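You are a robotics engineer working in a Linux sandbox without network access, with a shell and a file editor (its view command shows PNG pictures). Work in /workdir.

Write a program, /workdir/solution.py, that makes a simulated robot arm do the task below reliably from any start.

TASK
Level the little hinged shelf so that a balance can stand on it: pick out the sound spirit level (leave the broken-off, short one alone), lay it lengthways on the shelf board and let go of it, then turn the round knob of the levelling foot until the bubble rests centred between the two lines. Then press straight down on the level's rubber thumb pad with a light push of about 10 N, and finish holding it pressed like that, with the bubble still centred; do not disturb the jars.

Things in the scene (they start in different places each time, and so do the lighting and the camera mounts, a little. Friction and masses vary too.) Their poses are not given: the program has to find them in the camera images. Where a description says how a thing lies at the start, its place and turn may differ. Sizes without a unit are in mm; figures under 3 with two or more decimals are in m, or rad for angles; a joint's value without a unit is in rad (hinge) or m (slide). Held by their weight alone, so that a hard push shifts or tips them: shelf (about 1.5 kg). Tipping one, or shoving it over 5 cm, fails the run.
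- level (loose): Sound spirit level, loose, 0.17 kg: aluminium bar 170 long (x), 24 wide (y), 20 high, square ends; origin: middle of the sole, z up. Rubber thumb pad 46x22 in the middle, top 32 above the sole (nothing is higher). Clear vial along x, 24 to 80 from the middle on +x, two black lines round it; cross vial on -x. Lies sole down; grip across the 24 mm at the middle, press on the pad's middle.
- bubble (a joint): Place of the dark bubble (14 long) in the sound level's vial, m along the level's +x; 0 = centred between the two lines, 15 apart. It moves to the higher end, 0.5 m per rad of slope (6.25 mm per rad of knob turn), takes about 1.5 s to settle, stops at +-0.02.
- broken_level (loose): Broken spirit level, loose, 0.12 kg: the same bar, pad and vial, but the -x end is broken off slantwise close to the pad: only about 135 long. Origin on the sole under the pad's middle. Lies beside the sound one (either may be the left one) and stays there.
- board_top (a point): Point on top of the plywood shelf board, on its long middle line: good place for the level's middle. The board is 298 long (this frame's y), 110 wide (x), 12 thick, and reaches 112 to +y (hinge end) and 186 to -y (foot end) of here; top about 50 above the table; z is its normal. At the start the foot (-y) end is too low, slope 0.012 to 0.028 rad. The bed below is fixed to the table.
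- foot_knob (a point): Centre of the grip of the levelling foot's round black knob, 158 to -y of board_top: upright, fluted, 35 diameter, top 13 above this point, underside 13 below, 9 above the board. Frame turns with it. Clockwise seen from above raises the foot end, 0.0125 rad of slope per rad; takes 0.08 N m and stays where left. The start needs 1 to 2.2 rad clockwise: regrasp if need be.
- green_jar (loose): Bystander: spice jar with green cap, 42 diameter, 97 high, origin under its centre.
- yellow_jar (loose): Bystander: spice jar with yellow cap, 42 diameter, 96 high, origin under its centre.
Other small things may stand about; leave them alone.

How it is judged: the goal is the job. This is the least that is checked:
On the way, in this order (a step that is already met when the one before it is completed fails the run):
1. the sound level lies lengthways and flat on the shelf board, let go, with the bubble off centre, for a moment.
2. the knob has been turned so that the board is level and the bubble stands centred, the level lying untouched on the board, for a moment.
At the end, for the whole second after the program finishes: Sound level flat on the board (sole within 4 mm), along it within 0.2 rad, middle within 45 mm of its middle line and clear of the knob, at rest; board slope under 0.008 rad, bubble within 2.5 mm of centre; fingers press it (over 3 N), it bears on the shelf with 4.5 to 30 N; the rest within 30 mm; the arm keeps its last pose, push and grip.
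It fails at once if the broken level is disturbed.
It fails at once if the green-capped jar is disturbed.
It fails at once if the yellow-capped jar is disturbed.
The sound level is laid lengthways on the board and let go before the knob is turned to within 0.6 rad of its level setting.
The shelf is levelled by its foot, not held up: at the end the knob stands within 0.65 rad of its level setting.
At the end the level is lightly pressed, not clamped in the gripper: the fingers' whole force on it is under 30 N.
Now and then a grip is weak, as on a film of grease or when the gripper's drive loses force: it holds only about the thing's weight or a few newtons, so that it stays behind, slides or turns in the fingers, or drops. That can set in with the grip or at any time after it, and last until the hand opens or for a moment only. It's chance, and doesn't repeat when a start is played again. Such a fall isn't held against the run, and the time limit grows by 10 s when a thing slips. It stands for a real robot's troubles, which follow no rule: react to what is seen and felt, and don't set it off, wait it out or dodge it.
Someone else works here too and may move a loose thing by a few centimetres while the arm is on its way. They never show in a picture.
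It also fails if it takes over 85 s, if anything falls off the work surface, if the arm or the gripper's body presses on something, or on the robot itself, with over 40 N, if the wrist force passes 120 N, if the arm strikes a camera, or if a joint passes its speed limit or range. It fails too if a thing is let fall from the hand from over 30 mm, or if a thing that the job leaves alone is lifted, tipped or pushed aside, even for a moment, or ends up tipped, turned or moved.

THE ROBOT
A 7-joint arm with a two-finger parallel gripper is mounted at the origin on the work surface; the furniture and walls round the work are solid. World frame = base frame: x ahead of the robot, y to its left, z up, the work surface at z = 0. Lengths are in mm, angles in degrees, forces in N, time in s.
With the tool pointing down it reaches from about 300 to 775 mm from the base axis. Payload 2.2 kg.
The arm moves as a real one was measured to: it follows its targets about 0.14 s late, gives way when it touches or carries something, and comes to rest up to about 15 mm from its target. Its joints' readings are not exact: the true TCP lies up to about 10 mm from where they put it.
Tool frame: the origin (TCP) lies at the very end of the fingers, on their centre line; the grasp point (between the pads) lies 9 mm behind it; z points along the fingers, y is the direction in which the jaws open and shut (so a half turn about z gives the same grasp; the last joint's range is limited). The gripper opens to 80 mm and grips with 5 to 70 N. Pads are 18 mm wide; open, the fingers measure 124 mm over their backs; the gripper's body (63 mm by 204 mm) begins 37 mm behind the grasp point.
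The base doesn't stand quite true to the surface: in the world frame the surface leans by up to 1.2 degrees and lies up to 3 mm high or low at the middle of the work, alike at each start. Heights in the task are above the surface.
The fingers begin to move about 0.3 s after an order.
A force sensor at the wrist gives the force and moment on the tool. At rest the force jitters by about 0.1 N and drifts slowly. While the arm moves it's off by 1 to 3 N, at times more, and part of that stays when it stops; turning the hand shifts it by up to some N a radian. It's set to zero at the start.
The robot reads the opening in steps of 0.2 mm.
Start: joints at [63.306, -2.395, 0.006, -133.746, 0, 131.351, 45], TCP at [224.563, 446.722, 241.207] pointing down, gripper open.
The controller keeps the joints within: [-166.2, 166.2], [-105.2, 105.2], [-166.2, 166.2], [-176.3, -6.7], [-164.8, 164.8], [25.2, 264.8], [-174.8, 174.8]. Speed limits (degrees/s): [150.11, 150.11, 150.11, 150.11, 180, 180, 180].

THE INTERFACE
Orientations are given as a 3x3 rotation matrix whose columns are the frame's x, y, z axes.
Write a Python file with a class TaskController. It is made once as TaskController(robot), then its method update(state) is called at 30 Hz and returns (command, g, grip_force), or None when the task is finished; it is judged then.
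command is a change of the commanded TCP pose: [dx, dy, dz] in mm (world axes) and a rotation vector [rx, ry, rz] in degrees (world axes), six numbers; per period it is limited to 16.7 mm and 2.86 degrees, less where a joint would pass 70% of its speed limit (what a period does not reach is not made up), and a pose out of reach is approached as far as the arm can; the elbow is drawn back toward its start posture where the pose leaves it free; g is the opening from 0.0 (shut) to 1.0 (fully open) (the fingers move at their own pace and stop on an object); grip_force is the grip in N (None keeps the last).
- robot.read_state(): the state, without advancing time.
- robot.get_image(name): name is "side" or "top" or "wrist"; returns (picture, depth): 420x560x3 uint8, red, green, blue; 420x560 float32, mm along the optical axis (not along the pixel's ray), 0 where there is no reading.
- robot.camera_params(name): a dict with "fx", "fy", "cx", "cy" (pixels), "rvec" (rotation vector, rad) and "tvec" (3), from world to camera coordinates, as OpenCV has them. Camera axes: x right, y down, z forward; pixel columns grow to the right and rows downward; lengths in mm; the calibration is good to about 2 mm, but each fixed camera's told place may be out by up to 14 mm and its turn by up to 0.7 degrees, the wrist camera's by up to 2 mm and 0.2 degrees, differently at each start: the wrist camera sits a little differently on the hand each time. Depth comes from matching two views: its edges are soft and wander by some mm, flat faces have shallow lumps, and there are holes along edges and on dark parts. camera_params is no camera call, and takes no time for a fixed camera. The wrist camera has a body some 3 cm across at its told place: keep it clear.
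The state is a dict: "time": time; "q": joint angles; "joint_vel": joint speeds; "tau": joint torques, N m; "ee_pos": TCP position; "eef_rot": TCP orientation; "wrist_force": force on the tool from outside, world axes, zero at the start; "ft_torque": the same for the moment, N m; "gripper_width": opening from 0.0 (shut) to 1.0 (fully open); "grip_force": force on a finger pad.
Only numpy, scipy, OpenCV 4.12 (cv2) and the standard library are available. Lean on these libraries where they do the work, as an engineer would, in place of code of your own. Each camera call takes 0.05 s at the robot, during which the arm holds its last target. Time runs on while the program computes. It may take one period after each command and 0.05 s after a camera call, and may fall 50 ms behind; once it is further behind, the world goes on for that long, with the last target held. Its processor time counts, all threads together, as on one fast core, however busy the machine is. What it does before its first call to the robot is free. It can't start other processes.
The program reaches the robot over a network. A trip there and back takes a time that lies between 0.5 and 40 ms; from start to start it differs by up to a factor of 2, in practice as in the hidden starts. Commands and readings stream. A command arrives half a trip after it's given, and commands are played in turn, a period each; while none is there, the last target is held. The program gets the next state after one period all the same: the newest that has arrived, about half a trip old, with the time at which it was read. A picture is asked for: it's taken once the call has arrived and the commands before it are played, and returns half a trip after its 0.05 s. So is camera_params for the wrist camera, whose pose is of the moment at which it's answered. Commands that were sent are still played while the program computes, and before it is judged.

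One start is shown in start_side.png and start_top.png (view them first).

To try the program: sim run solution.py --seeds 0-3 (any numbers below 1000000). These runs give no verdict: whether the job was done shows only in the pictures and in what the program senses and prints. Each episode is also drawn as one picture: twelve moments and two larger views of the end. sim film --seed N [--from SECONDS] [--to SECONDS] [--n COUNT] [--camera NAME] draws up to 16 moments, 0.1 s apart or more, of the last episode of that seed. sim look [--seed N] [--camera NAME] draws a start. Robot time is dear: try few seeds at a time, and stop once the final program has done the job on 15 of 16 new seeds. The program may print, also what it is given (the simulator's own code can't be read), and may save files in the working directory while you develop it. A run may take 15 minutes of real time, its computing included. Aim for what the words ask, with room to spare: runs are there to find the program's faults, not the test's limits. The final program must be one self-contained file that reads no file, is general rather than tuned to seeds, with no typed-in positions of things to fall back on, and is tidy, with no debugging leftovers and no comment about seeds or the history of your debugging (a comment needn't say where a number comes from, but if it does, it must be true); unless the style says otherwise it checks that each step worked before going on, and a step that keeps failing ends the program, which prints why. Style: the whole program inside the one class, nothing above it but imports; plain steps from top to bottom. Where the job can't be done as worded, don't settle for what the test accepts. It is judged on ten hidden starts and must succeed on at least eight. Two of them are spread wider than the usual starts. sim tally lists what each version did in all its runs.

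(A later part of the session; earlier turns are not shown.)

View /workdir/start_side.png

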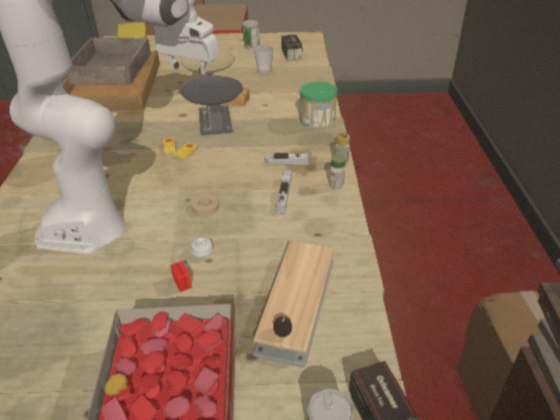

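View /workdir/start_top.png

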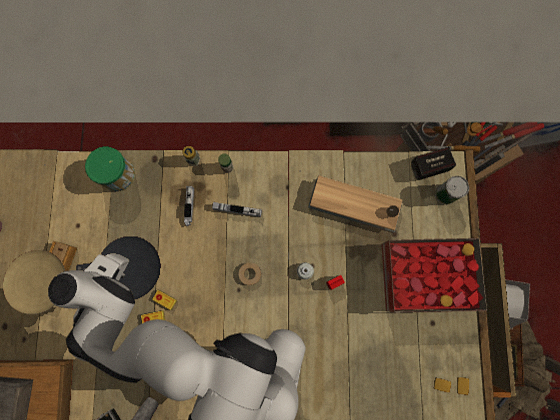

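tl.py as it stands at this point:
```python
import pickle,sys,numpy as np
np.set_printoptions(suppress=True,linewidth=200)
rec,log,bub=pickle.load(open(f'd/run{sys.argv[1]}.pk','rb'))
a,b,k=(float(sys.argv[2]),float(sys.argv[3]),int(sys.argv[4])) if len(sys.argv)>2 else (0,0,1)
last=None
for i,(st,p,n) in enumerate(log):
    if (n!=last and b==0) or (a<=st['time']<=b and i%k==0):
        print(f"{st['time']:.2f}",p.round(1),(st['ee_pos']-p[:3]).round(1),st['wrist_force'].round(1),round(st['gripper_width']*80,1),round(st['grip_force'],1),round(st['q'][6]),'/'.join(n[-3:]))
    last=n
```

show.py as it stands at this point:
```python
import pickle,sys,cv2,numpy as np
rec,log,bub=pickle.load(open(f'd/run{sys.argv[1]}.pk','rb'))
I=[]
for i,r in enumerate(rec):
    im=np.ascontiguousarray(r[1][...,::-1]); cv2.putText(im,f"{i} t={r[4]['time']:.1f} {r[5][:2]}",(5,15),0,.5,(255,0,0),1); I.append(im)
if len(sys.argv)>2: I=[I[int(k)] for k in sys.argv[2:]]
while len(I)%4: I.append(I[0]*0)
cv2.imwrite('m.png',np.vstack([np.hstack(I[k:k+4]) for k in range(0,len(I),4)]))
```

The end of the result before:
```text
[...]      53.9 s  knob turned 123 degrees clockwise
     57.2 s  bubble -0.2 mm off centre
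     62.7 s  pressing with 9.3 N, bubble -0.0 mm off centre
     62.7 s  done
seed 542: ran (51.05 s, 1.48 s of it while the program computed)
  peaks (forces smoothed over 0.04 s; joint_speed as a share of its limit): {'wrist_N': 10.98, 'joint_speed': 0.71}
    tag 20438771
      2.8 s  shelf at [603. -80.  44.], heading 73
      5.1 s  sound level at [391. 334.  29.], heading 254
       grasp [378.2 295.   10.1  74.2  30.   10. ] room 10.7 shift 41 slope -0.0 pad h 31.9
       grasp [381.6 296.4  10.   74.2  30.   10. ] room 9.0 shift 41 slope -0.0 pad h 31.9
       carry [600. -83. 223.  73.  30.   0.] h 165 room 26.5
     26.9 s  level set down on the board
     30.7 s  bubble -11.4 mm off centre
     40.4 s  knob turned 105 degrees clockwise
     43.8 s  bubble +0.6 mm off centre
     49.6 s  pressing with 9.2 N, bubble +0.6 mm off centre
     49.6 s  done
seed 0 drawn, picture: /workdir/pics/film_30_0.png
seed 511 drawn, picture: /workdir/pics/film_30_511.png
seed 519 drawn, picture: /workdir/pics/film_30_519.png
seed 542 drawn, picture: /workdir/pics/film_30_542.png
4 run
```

```bash
cd /workdir; python3 tl.py 20438609 11.5 17 3; echo; python3 tl.py 20438831 12.5 17.2 3; python3 show.py 20438609 3 4 5 6 7 8 9 10; cp m.png a.png; python3 show.py 20438831 3 4 5 6 7 8 9 10; python3 -c "
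import cv2,numpy as np
cv2.imwrite('m.png',np.vstack([cv2.imread('a.png'),cv2.imread('m.png')]))"; sim film --seed 519 --from 13.5 --to 17.5 --n 12 --camera wrist
```

View /workdir/m.png

```text
11.56 [640.  288.6  38.3  -3.  -10.  -10. ] [2.3 0.9 3.6] [-0.5  0.3  0.5] 50.0 0.0 74 grip_level/lower_freely/move
11.66 [640.  288.6  34.4  -3.  -10.  -10. ] [1.6 0.6 6. ] [-0.1  0.2  0.6] 50.0 0.0 74 grip_level/lower_freely/move
11.76 [640.  288.6  30.5  -3.  -10.  -10. ] [0.6 0.2 7.9] [-0.4  0.2 -0. ] 50.0 0.0 74 grip_level/lower_freely/move
11.86 [640.  288.6  26.6  -3.  -10.  -10. ] [-0.5 -0.4  9.6] [-0.3  0.1 -0.1] 50.0 0.0 74 grip_level/lower_freely/move
11.96 [640.  288.6  22.6  -3.  -10.  -10. ] [-1.3 -0.7 10.8] [-0.2 -0.2  0.6] 50.0 0.0 74 grip_level/lower_freely/move
12.06 [640.  288.6  18.7  -3.  -10.  -10. ] [-1.9 -0.9 10.8] [-0.2 -0.1  0. ] 50.0 0.0 74 grip_level/lower_freely/move
12.16 [640.  288.6  14.8  -3.  -10.  -10. ] [-2.6 -1.2  9.3] [-0.5  0.3  0.2] 50.0 0.0 74 grip_level/lower_freely/move
12.26 [640.  288.6  11.   -3.  -10.  -10. ] [-3.5 -1.6  7.4] [-0.4  0.  -0.3] 50.0 0.0 74 grip_level/lower_freely/move
12.36 [640.  288.6   8.   -3.  -10.  -10. ] [-4.3 -1.9  5.4] [-0.5 -0.3 -0.3] 50.0 0.0 74 grip_level/lower_freely/move
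12.46 [640.  288.6   6.6  -3.  -10.  -10. ] [-4.3 -1.9  3.5] [-0.7 -0.6 -0.3] 50.0 0.0 74 grip_level/lower_freely/move
12.56 [640.  288.6   6.3  -3.  -10.  -10. ] [-3.4 -1.5  1.9] [-0.5 -0.4  0.2] 50.0 0.0 74 grip_level/lower_freely/move
12.66 [640.  288.6   6.2  -3.  -10.  -10. ] [-2.1 -0.8  0.9] [-0.4 -0.1  0.2] 50.0 0.0 74 lay_level_on_board/grip_level/lower_freely
12.76 [640.  288.6   6.2  -3.  -10.  -10. ] [-1.3 -0.4  0.4] [-0.6 -0.2  0.2] 50.0 0.0 74 lay_level_on_board/grip_level/lower_freely
12.86 [640.  288.6   6.2  -3.  -10.  -10. ] [-0.9 -0.2  0.2] [-0.5 -0.2  0.3] 50.0 0.0 74 lay_level_on_board/grip_level/lower_freely
12.96 [640.  288.6   6.2  -3.  -10.  -10. ] [-0.7 -0.1  0.3] [-0.5 -0.1  0.2] 50.0 0.0 74 grip_level/close_fingers/wait
13.06 [640.  288.6   6.2  -3.  -10.  -10. ] [-0.6 -0.1  0.4] [-0.5 -0.4  0.1] 50.0 0.0 74 grip_level/close_fingers/wait
13.16 [640.  288.6   6.2  -3.  -10.  -10. ] [-0.5 -0.   0.5] [-0.5 -0.4  0.2] 50.0 0.0 74 grip_level/close_fingers/wait
13.26 [640.  288.6   6.2  -3.  -10.  -10. ] [-0.5 -0.   0.5] [-0.4 -0.3  0.2] 50.0 0.0 74 grip_level/close_fingers/wait
13.36 [640.  288.6   6.2  -3.  -10.  -10. ] [-0.5 -0.   0.5] [-0.4 -0.2  0.1] 43.8 0.0 74 grip_level/close_fingers/wait
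13.46 [640.  288.6   6.2  -3.  -10.  -10. ] [-0.5 -0.   0.5] [-0.3 -0.4  0.2] 34.3 0.0 74 grip_level/close_fingers/wait
13.56 [640.  288.6   6.2  -3.  -10.  -10. ] [-0.5  0.   0.5] [-0.6  0.7  2.7] 24.6 21.9 74 grip_level/close_fingers/wait
13.66 [640.  288.6   6.2  -3.  -10.  -10. ] [-0.4  0.   0.5] [-0.6 -0.1  0.4] 24.2 37.8 74 grip_level/close_fingers/wait
13.96 [640.  288.6   6.3  -3.  -10.  -10. ] [-0.2  0.3  0.6] [-0.5 -0.4  0.6] 23.7 20.9 74 lay_level_on_board/carry_to_board/move
14.06 [640.  288.6   7.4  -3.  -10.  -10. ] [-0.2  0.3 -0.5] [-0.3 -0.3  0.5] 23.7 20.9 74 lay_level_on_board/carry_to_board/move
14.16 [640.  288.6  10.8  -3.  -10.  -10. ] [-0.2  0.3 -3.9] [-0.5 -0.5  0.3] 23.7 20.9 74 lay_level_on_board/carry_to_board/move
14.26 [640.  288.6  16.6  -3.  -10.  -10. ] [-0.1  0.3 -9.5] [-0.7 -0.5 -0.9] 23.7 20.9 74 lay_level_on_board/carry_to_board/move
14.36 [640.  288.6  23.   -3.  -10.  -10. ] [  0.5   0.4 -15.5] [-0.8 -0.8 -1.2] 23.7 20.9 74 lay_level_on_board/carry_to_board/move
14.46 [640.  288.6  28.1  -3.  -10.  -10. ] [  2.1   1.  -18.4] [-0.2 -0.2 -1.6] 23.7 20.9 74 lay_level_on_board/carry_to_board/move
14.56 [640.  288.6  30.7  -3.  -10.  -10. ] [  3.2   1.4 -16.1] [-0.6 -0.2 -1.7] 23.7 20.9 74 lay_level_on_board/carry_to_board/move
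14.66 [640.  288.6  31.2  -3.  -10.  -10. ] [  4.1   1.7 -10.1] [-0.4 -0.3 -1.5] 23.7 20.9 74 lay_level_on_board/carry_to_board/move
14.82 [640.  288.6  31.2  -3.  -10.  -10. ] [ 5.1  2.1 -2.2] [-0.  -0.2 -1.8] 23.7 20.0 74 set_down/force_at_rest/wait
14.92 [640.  288.6  31.2  -3.  -10.  -10. ] [ 5.4  2.2 -0.8] [-0.3  0.  -1.2] 23.7 20.0 74 set_down/force_at_rest/wait
15.02 [640.  288.6  27.6  -3.  -10.  -10. ] [5.2 2.1 2.6] [-0.2  0.  -1.5] 23.7 20.0 74 lay_level_on_board/carry_to_board/set_down
15.12 [640.  288.6  22.1  -3.  -10.  -10. ] [4.1 1.6 7. ] [-0.1  0.2 -1.5] 23.7 20.0 74 lay_level_on_board/carry_to_board/set_down
15.22 [640.  288.6  16.6  -3.  -10.  -10. ] [ 1.9  0.5 10. ] [ 0.2  0.1 -0.2] 23.7 20.0 74 lay_level_on_board/carry_to_board/set_down
15.32 [640.  288.6  15.   -3.  -10.  -10. ] [ 0.3 -0.3  9.7] [ 0.4 -0.2  1. ] 23.7 20.0 74 lay_level_on_board/carry_to_board/set_down
15.42 [640.  288.6  13.4  -3.  -10.  -10. ] [-0.3 -0.6 10.1] [0.5 0.1 1.2] 23.7 20.0 74 lay_level_on_board/carry_to_board/set_down
15.52 [640.  288.6  11.8  -3.  -10.  -10. ] [-0.8 -0.8 10.3] [0.4 0.1 1. ] 23.7 20.0 74 lay_level_on_board/carry_to_board/set_down
15.62 [640.  288.6  10.2  -3.  -10.  -10. ] [-1.2 -1.  10.4] [ 0.1 -0.4  1.3] 23.7 20.0 74 lay_level_on_board/carry_to_board/set_down
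15.72 [640.  288.6   8.6  -3.  -10.  -10. ] [-1.5 -1.2 10.3] [ 0.3 -0.2  1.7] 23.7 20.0 74 lay_level_on_board/carry_to_board/set_down
15.82 [640.  288.6   7.   -3.  -10.  -10. ] [-1.8 -1.3 10.2] [ 0.2 -0.1  1.5] 23.7 20.0 74 lay_level_on_board/carry_to_board/set_down
15.92 [640.  288.6   5.4  -3.  -10.  -10. ] [-2.1 -1.4 10.1] [ 0.1 -0.1  1. ] 23.7 20.0 74 lay_level_on_board/carry_to_board/set_down
16.02 [640.  288.6   3.8  -3.  -10.  -10. ] [-2.3 -1.5 10. ] [ 0.4 -0.1  1.1] 23.7 20.0 74 lay_level_on_board/carry_to_board/set_down
16.12 [640.  288.6   2.2  -3.  -10.  -10. ] [-2.6 -1.6 10. ] [ 0.2 -0.3  1.2] 23.7 20.0 74 lay_level_on_board/carry_to_board/set_down
16.22 [640.  288.6   0.6  -3.  -10.  -10. ] [-2.8 -1.7 10. ] [ 0.3 -0.3  1.2] 23.7 20.0 74 lay_level_on_board/carry_to_board/set_down
16.32 [640.  288.6  -1.   -3.  -10.  -10. ] [-3.1 -1.8 10.1] [ 0.  -0.3  1.3] 23.7 20.0 74 lay_level_on_board/carry_to_board/set_down
16.42 [640.  288.6  -1.   -3.  -10.  -10. ] [-3.  -1.8  9.9] [-0.8 -0.6  4.8] 23.7 20.0 74 set_down/open_fingers/wait
16.52 [640.  288.6  -1.   -3.  -10.  -10. ] [-3.  -1.8  9.8] [-0.9 -0.5  5. ] 23.7 20.0 74 set_down/open_fingers/wait
16.62 [640.  288.6  -1.   -3.  -10.  -10. ] [-3.  -1.8  9.9] [-0.9 -0.7  4.9] 23.7 20.0 74 set_down/open_fingers/wait
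16.72 [640.  288.6  -1.   -3.  -10.  -10. ] [-3.1 -1.8  9.3] [-0.5 -0.4  0.3] 27.0 0.0 74 set_down/open_fingers/wait
16.82 [640.  288.6  -1.   -3.  -10.  -10. ] [-3.3 -1.9  7.3] [-0.4 -0.2 -0.1] 36.0 0.0 74 set_down/open_fingers/wait
16.92 [640.  288.6  -1.   -3.  -10.  -10. ] [-3.6 -2.1  5.6] [-0.3 -0.  -0. ] 45.7 0.0 74 set_down/open_fingers/wait

12.51 [584.4 185.3  44.7  85.1  30.  -10. ] [3.2 1.3 0.7] [ 0.3 -0.  -0.1] 50.0 0.0 -79 grip_level/move/settle
12.61 [584.4 185.3  44.7  85.1  30.  -10. ] [3.5 1.2 1.1] [ 0.5 -0.1  0. ] 50.0 0.0 -79 grip_level/move/settle
12.71 [584.4 185.3  44.7  85.1  30.  -10. ] [3.7 1.3 1.4] [ 0.4 -0.1 -0.2] 50.0 0.0 -79 grip_level/move/settle
12.81 [584.4 185.3  44.7  85.1  30.  -10. ] [3.7 1.3 1.4] [ 0.6 -0.2 -0.1] 50.0 0.0 -79 grip_level/move/settle
12.91 [584.4 185.3  44.7  85.1  30.  -10. ] [3.3 1.3 1. ] [ 0.3 -0.1 -0.3] 50.0 0.0 -79 grip_level/move/settle
13.01 [584.4 185.3  44.7  85.1  30.  -10. ] [2.6 1.1 0.5] [ 0.3  0.  -0.4] 50.0 0.0 -79 move/settle/wait
13.17 [584.4 185.3  44.6  85.1  30.  -10. ] [2.  0.8 0.2] [ 0.5 -0.1 -0.1] 50.0 0.0 -79 grip_level/lower_freely/move
13.27 [584.4 185.3  44.   85.1  30.  -10. ] [1.9 0.7 0.9] [ 0.4 -0.1 -0. ] 50.0 0.0 -79 grip_level/lower_freely/move
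13.37 [584.4 185.3  42.   85.1  30.  -10. ] [1.9 0.4 2.8] [ 0.6 -0.2  0.1] 50.0 0.0 -79 grip_level/lower_freely/move
13.47 [584.4 185.3  38.7  85.1  30.  -10. ] [1.6 0.2 5.4] [ 0.4 -0.2  0.1] 50.0 0.0 -79 grip_level/lower_freely/move
13.57 [584.4 185.3  34.8  85.1  30.  -10. ] [1.  0.1 7.3] [ 0.5 -0.   0.2] 50.0 0.0 -79 grip_level/lower_freely/move
13.67 [584.4 185.3  30.9  85.1  30.  -10. ] [-0.1 -0.2  7.7] [-0.2 -0.1  0.2] 50.0 0.0 -79 grip_level/lower_freely/move
13.77 [584.4 185.3  27.   85.1  30.  -10. ] [-1.5 -0.5  7.1] [ 0.4 -0.1  0.1] 50.0 0.0 -79 grip_level/lower_freely/move
13.87 [584.4 185.3  23.   85.1  30.  -10. ] [-3.1 -1.   6.3] [ 0.   0.1 -0.1] 50.0 0.0 -79 grip_level/lower_freely/move
13.97 [584.4 185.3  19.1  85.1  30.  -10. ] [-4.5 -1.4  5.9] [ 0.3  0.  -0.1] 50.0 0.0 -79 grip_level/lower_freely/move
14.07 [584.4 185.3  15.2  85.1  30.  -10. ] [-4.8 -1.5  6.2] [-0.2 -0.8 -0.3] 50.0 0.0 -79 grip_level/lower_freely/move
14.17 [584.4 185.3  11.4  85.1  30.  -10. ] [-3.9 -1.2  6.9] [ 0.3 -0.8 -0.1] 50.0 0.0 -79 grip_level/lower_freely/move
14.27 [584.4 185.3   8.5  85.1  30.  -10. ] [-2.7 -0.8  6.4] [ 0.4 -0.2  0.1] 50.0 0.0 -79 grip_level/lower_freely/move
14.37 [584.4 185.3   7.   85.1  30.  -10. ] [-1.9 -0.5  4. ] [ 0.5 -0.8 -0.2] 50.0 0.0 -79 grip_level/lower_freely/move
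14.47 [584.4 185.3   6.7  85.1  30.  -10. ] [-1.5 -0.4  0.9] [ 0.3 -0.3 -0.4] 50.0 0.0 -79 grip_level/lower_freely/move
14.57 [584.4 185.3   6.7  85.1  30.  -10. ] [-1.1 -0.4 -1.3] [ 0.3 -0.3 -0.5] 50.0 0.0 -79 lay_level_on_board/grip_level/lower_freely
14.67 [584.4 185.3   6.7  85.1  30.  -10. ] [-0.5 -0.4 -1.8] [ 0.2 -0.1 -0.6] 50.0 0.0 -79 lay_level_on_board/grip_level/lower_freely
14.77 [584.4 185.3   6.7  85.1  30.  -10. ] [ 0.2 -0.4 -1.1] [ 0.  -0.2 -0.4] 50.0 0.0 -79 lay_level_on_board/grip_level/lower_freely
14.87 [584.4 185.3   6.7  85.1  30.  -10. ] [ 1.  -0.2 -0. ] [-0.3  0.2 -0.1] 50.0 0.0 -79 lay_level_on_board/grip_level/lower_freely
14.97 [584.4 185.3   6.7  85.1  30.  -10. ] [1.7 0.  0.7] [-0.2 -0.   0.2] 50.0 0.0 -78 lay_level_on_board/grip_level/lower_freely
15.07 [584.4 185.3   6.7  85.1  30.  -10. ] [2.  0.3 0.6] [-0.1 -0.2 -0. ] 50.0 0.0 -78 lay_level_on_board/grip_level/lower_freely
15.17 [584.4 185.3   6.7  85.1  30.  -10. ] [2.  0.4 0.1] [-0.1 -0.2  0.1] 50.0 0.0 -78 lay_level_on_board/grip_level/lower_freely
15.27 [584.4 185.3   6.7  85.1  30.  -10. ] [ 2.1  0.4 -0.5] [ 0.1 -0.2 -0. ] 50.0 0.0 -77 grip_level/close_fingers/wait
15.37 [584.4 185.3   6.7  85.1  30.  -10. ] [ 2.4  0.5 -0.7] [ 0.1 -0.2 -0.3] 50.0 0.0 -77 grip_level/close_fingers/wait
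15.47 [584.4 185.3   6.7  85.1  30.  -10. ] [ 2.7  0.5 -0.8] [ 0.3 -0.1 -0.2] 50.0 0.0 -77 grip_level/close_fingers/wait
15.57 [584.4 185.3   6.7  85.1  30.  -10. ] [ 3.1  0.5 -0.7] [ 0.3 -0.2 -0.1] 46.6 0.0 -76 grip_level/close_fingers/wait
15.67 [584.4 185.3   6.7  85.1  30.  -10. ] [ 3.5  0.6 -0.7] [ 0.2 -0.3 -0.3] 37.7 0.2 -76 grip_level/close_fingers/wait
15.77 [584.4 185.3   6.7  85.1  30.  -10. ] [ 3.6  0.8 -0.9] [ 0.  -0.5 -0.4] 27.8 0.1 -76 grip_level/close_fingers/wait
15.87 [584.4 185.3   6.7  85.1  30.  -10. ] [ 3.9  0.8 -1.1] [-0.1 -0.5  0. ] 25.0 37.1 -75 grip_level/close_fingers/wait
16.08 [584.4 185.3   6.7  85.1  30.  -10. ] [ 4.9  0.9 -0.3] [ 0.6 -0.3  0.4] 23.7 5.4 -75 lay_level_on_board/carry_to_board/move
16.18 [584.4 185.3   7.8  85.1  30.  -10. ] [ 4.9  0.9 -1.3] [ 0.6 -0.1 -0. ] 23.7 5.3 -75 lay_level_on_board/carry_to_board/move
16.28 [584.4 185.3  11.2  85.1  30.  -10. ] [ 4.3  0.8 -4.7] [ 0.4 -0.4 -0.5] 23.7 5.3 -74 lay_level_on_board/carry_to_board/move
16.38 [584.4 185.3  17.   85.1  30.  -10. ] [  3.4   0.9 -10.3] [ 0.2 -0.2 -0.7] 23.7 5.3 -74 lay_level_on_board/carry_to_board/move
16.48 [584.4 185.3  23.5  85.1  30.  -10. ] [  3.5   1.4 -15.9] [-0.1 -0.4 -1.3] 23.7 5.3 -73 lay_level_on_board/carry_to_board/move
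16.58 [584.4 185.3  28.5  85.1  30.  -10. ] [  4.1   2.  -18.4] [-0.2  0.  -1.2] 23.7 5.3 -73 lay_level_on_board/carry_to_board/move
16.68 [584.4 185.3  31.1  85.1  30.  -10. ] [  5.    2.3 -15.3] [ 0.2 -0.7 -0.1] 22.9 5.0 -72 lay_level_on_board/carry_to_board/move
16.78 [584.4 185.3  31.7  85.1  30.  -10. ] [ 5.5  2.2 -8.7] [-0.6 -1.   0.9] 9.1 5.3 -71 lay_level_on_board/carry_to_board/move
16.88 [584.4 185.3  31.9  85.1  30.  -10. ] [ 4.6  2.3 -2.1] [ 0.2 -0.4  0.9] 1.7 0.0 -71 search_level/rise_to/move
16.98 [584.4 185.3  35.   85.1  30.  -10. ] [ 2.7  1.3 -2. ] [ 0.  -0.1  0.6] 0.4 0.0 -70 search_level/rise_to/move
17.08 [584.4 185.3  44.9  85.1  30.  -10. ] [  0.8   0.4 -11.5] [ 0.1 -0.3 -0.5] 0.4 0.0 -70 search_level/rise_to/move
17.18 [584.4 185.3  61.6  85.1  30.  -10. ] [  0.2   0.4 -26.4] [-0.5 -0.3 -1.6] 0.4 0.0 -69 search_level/rise_to/move
picture: /workdir/pics/part_0_519.png
```

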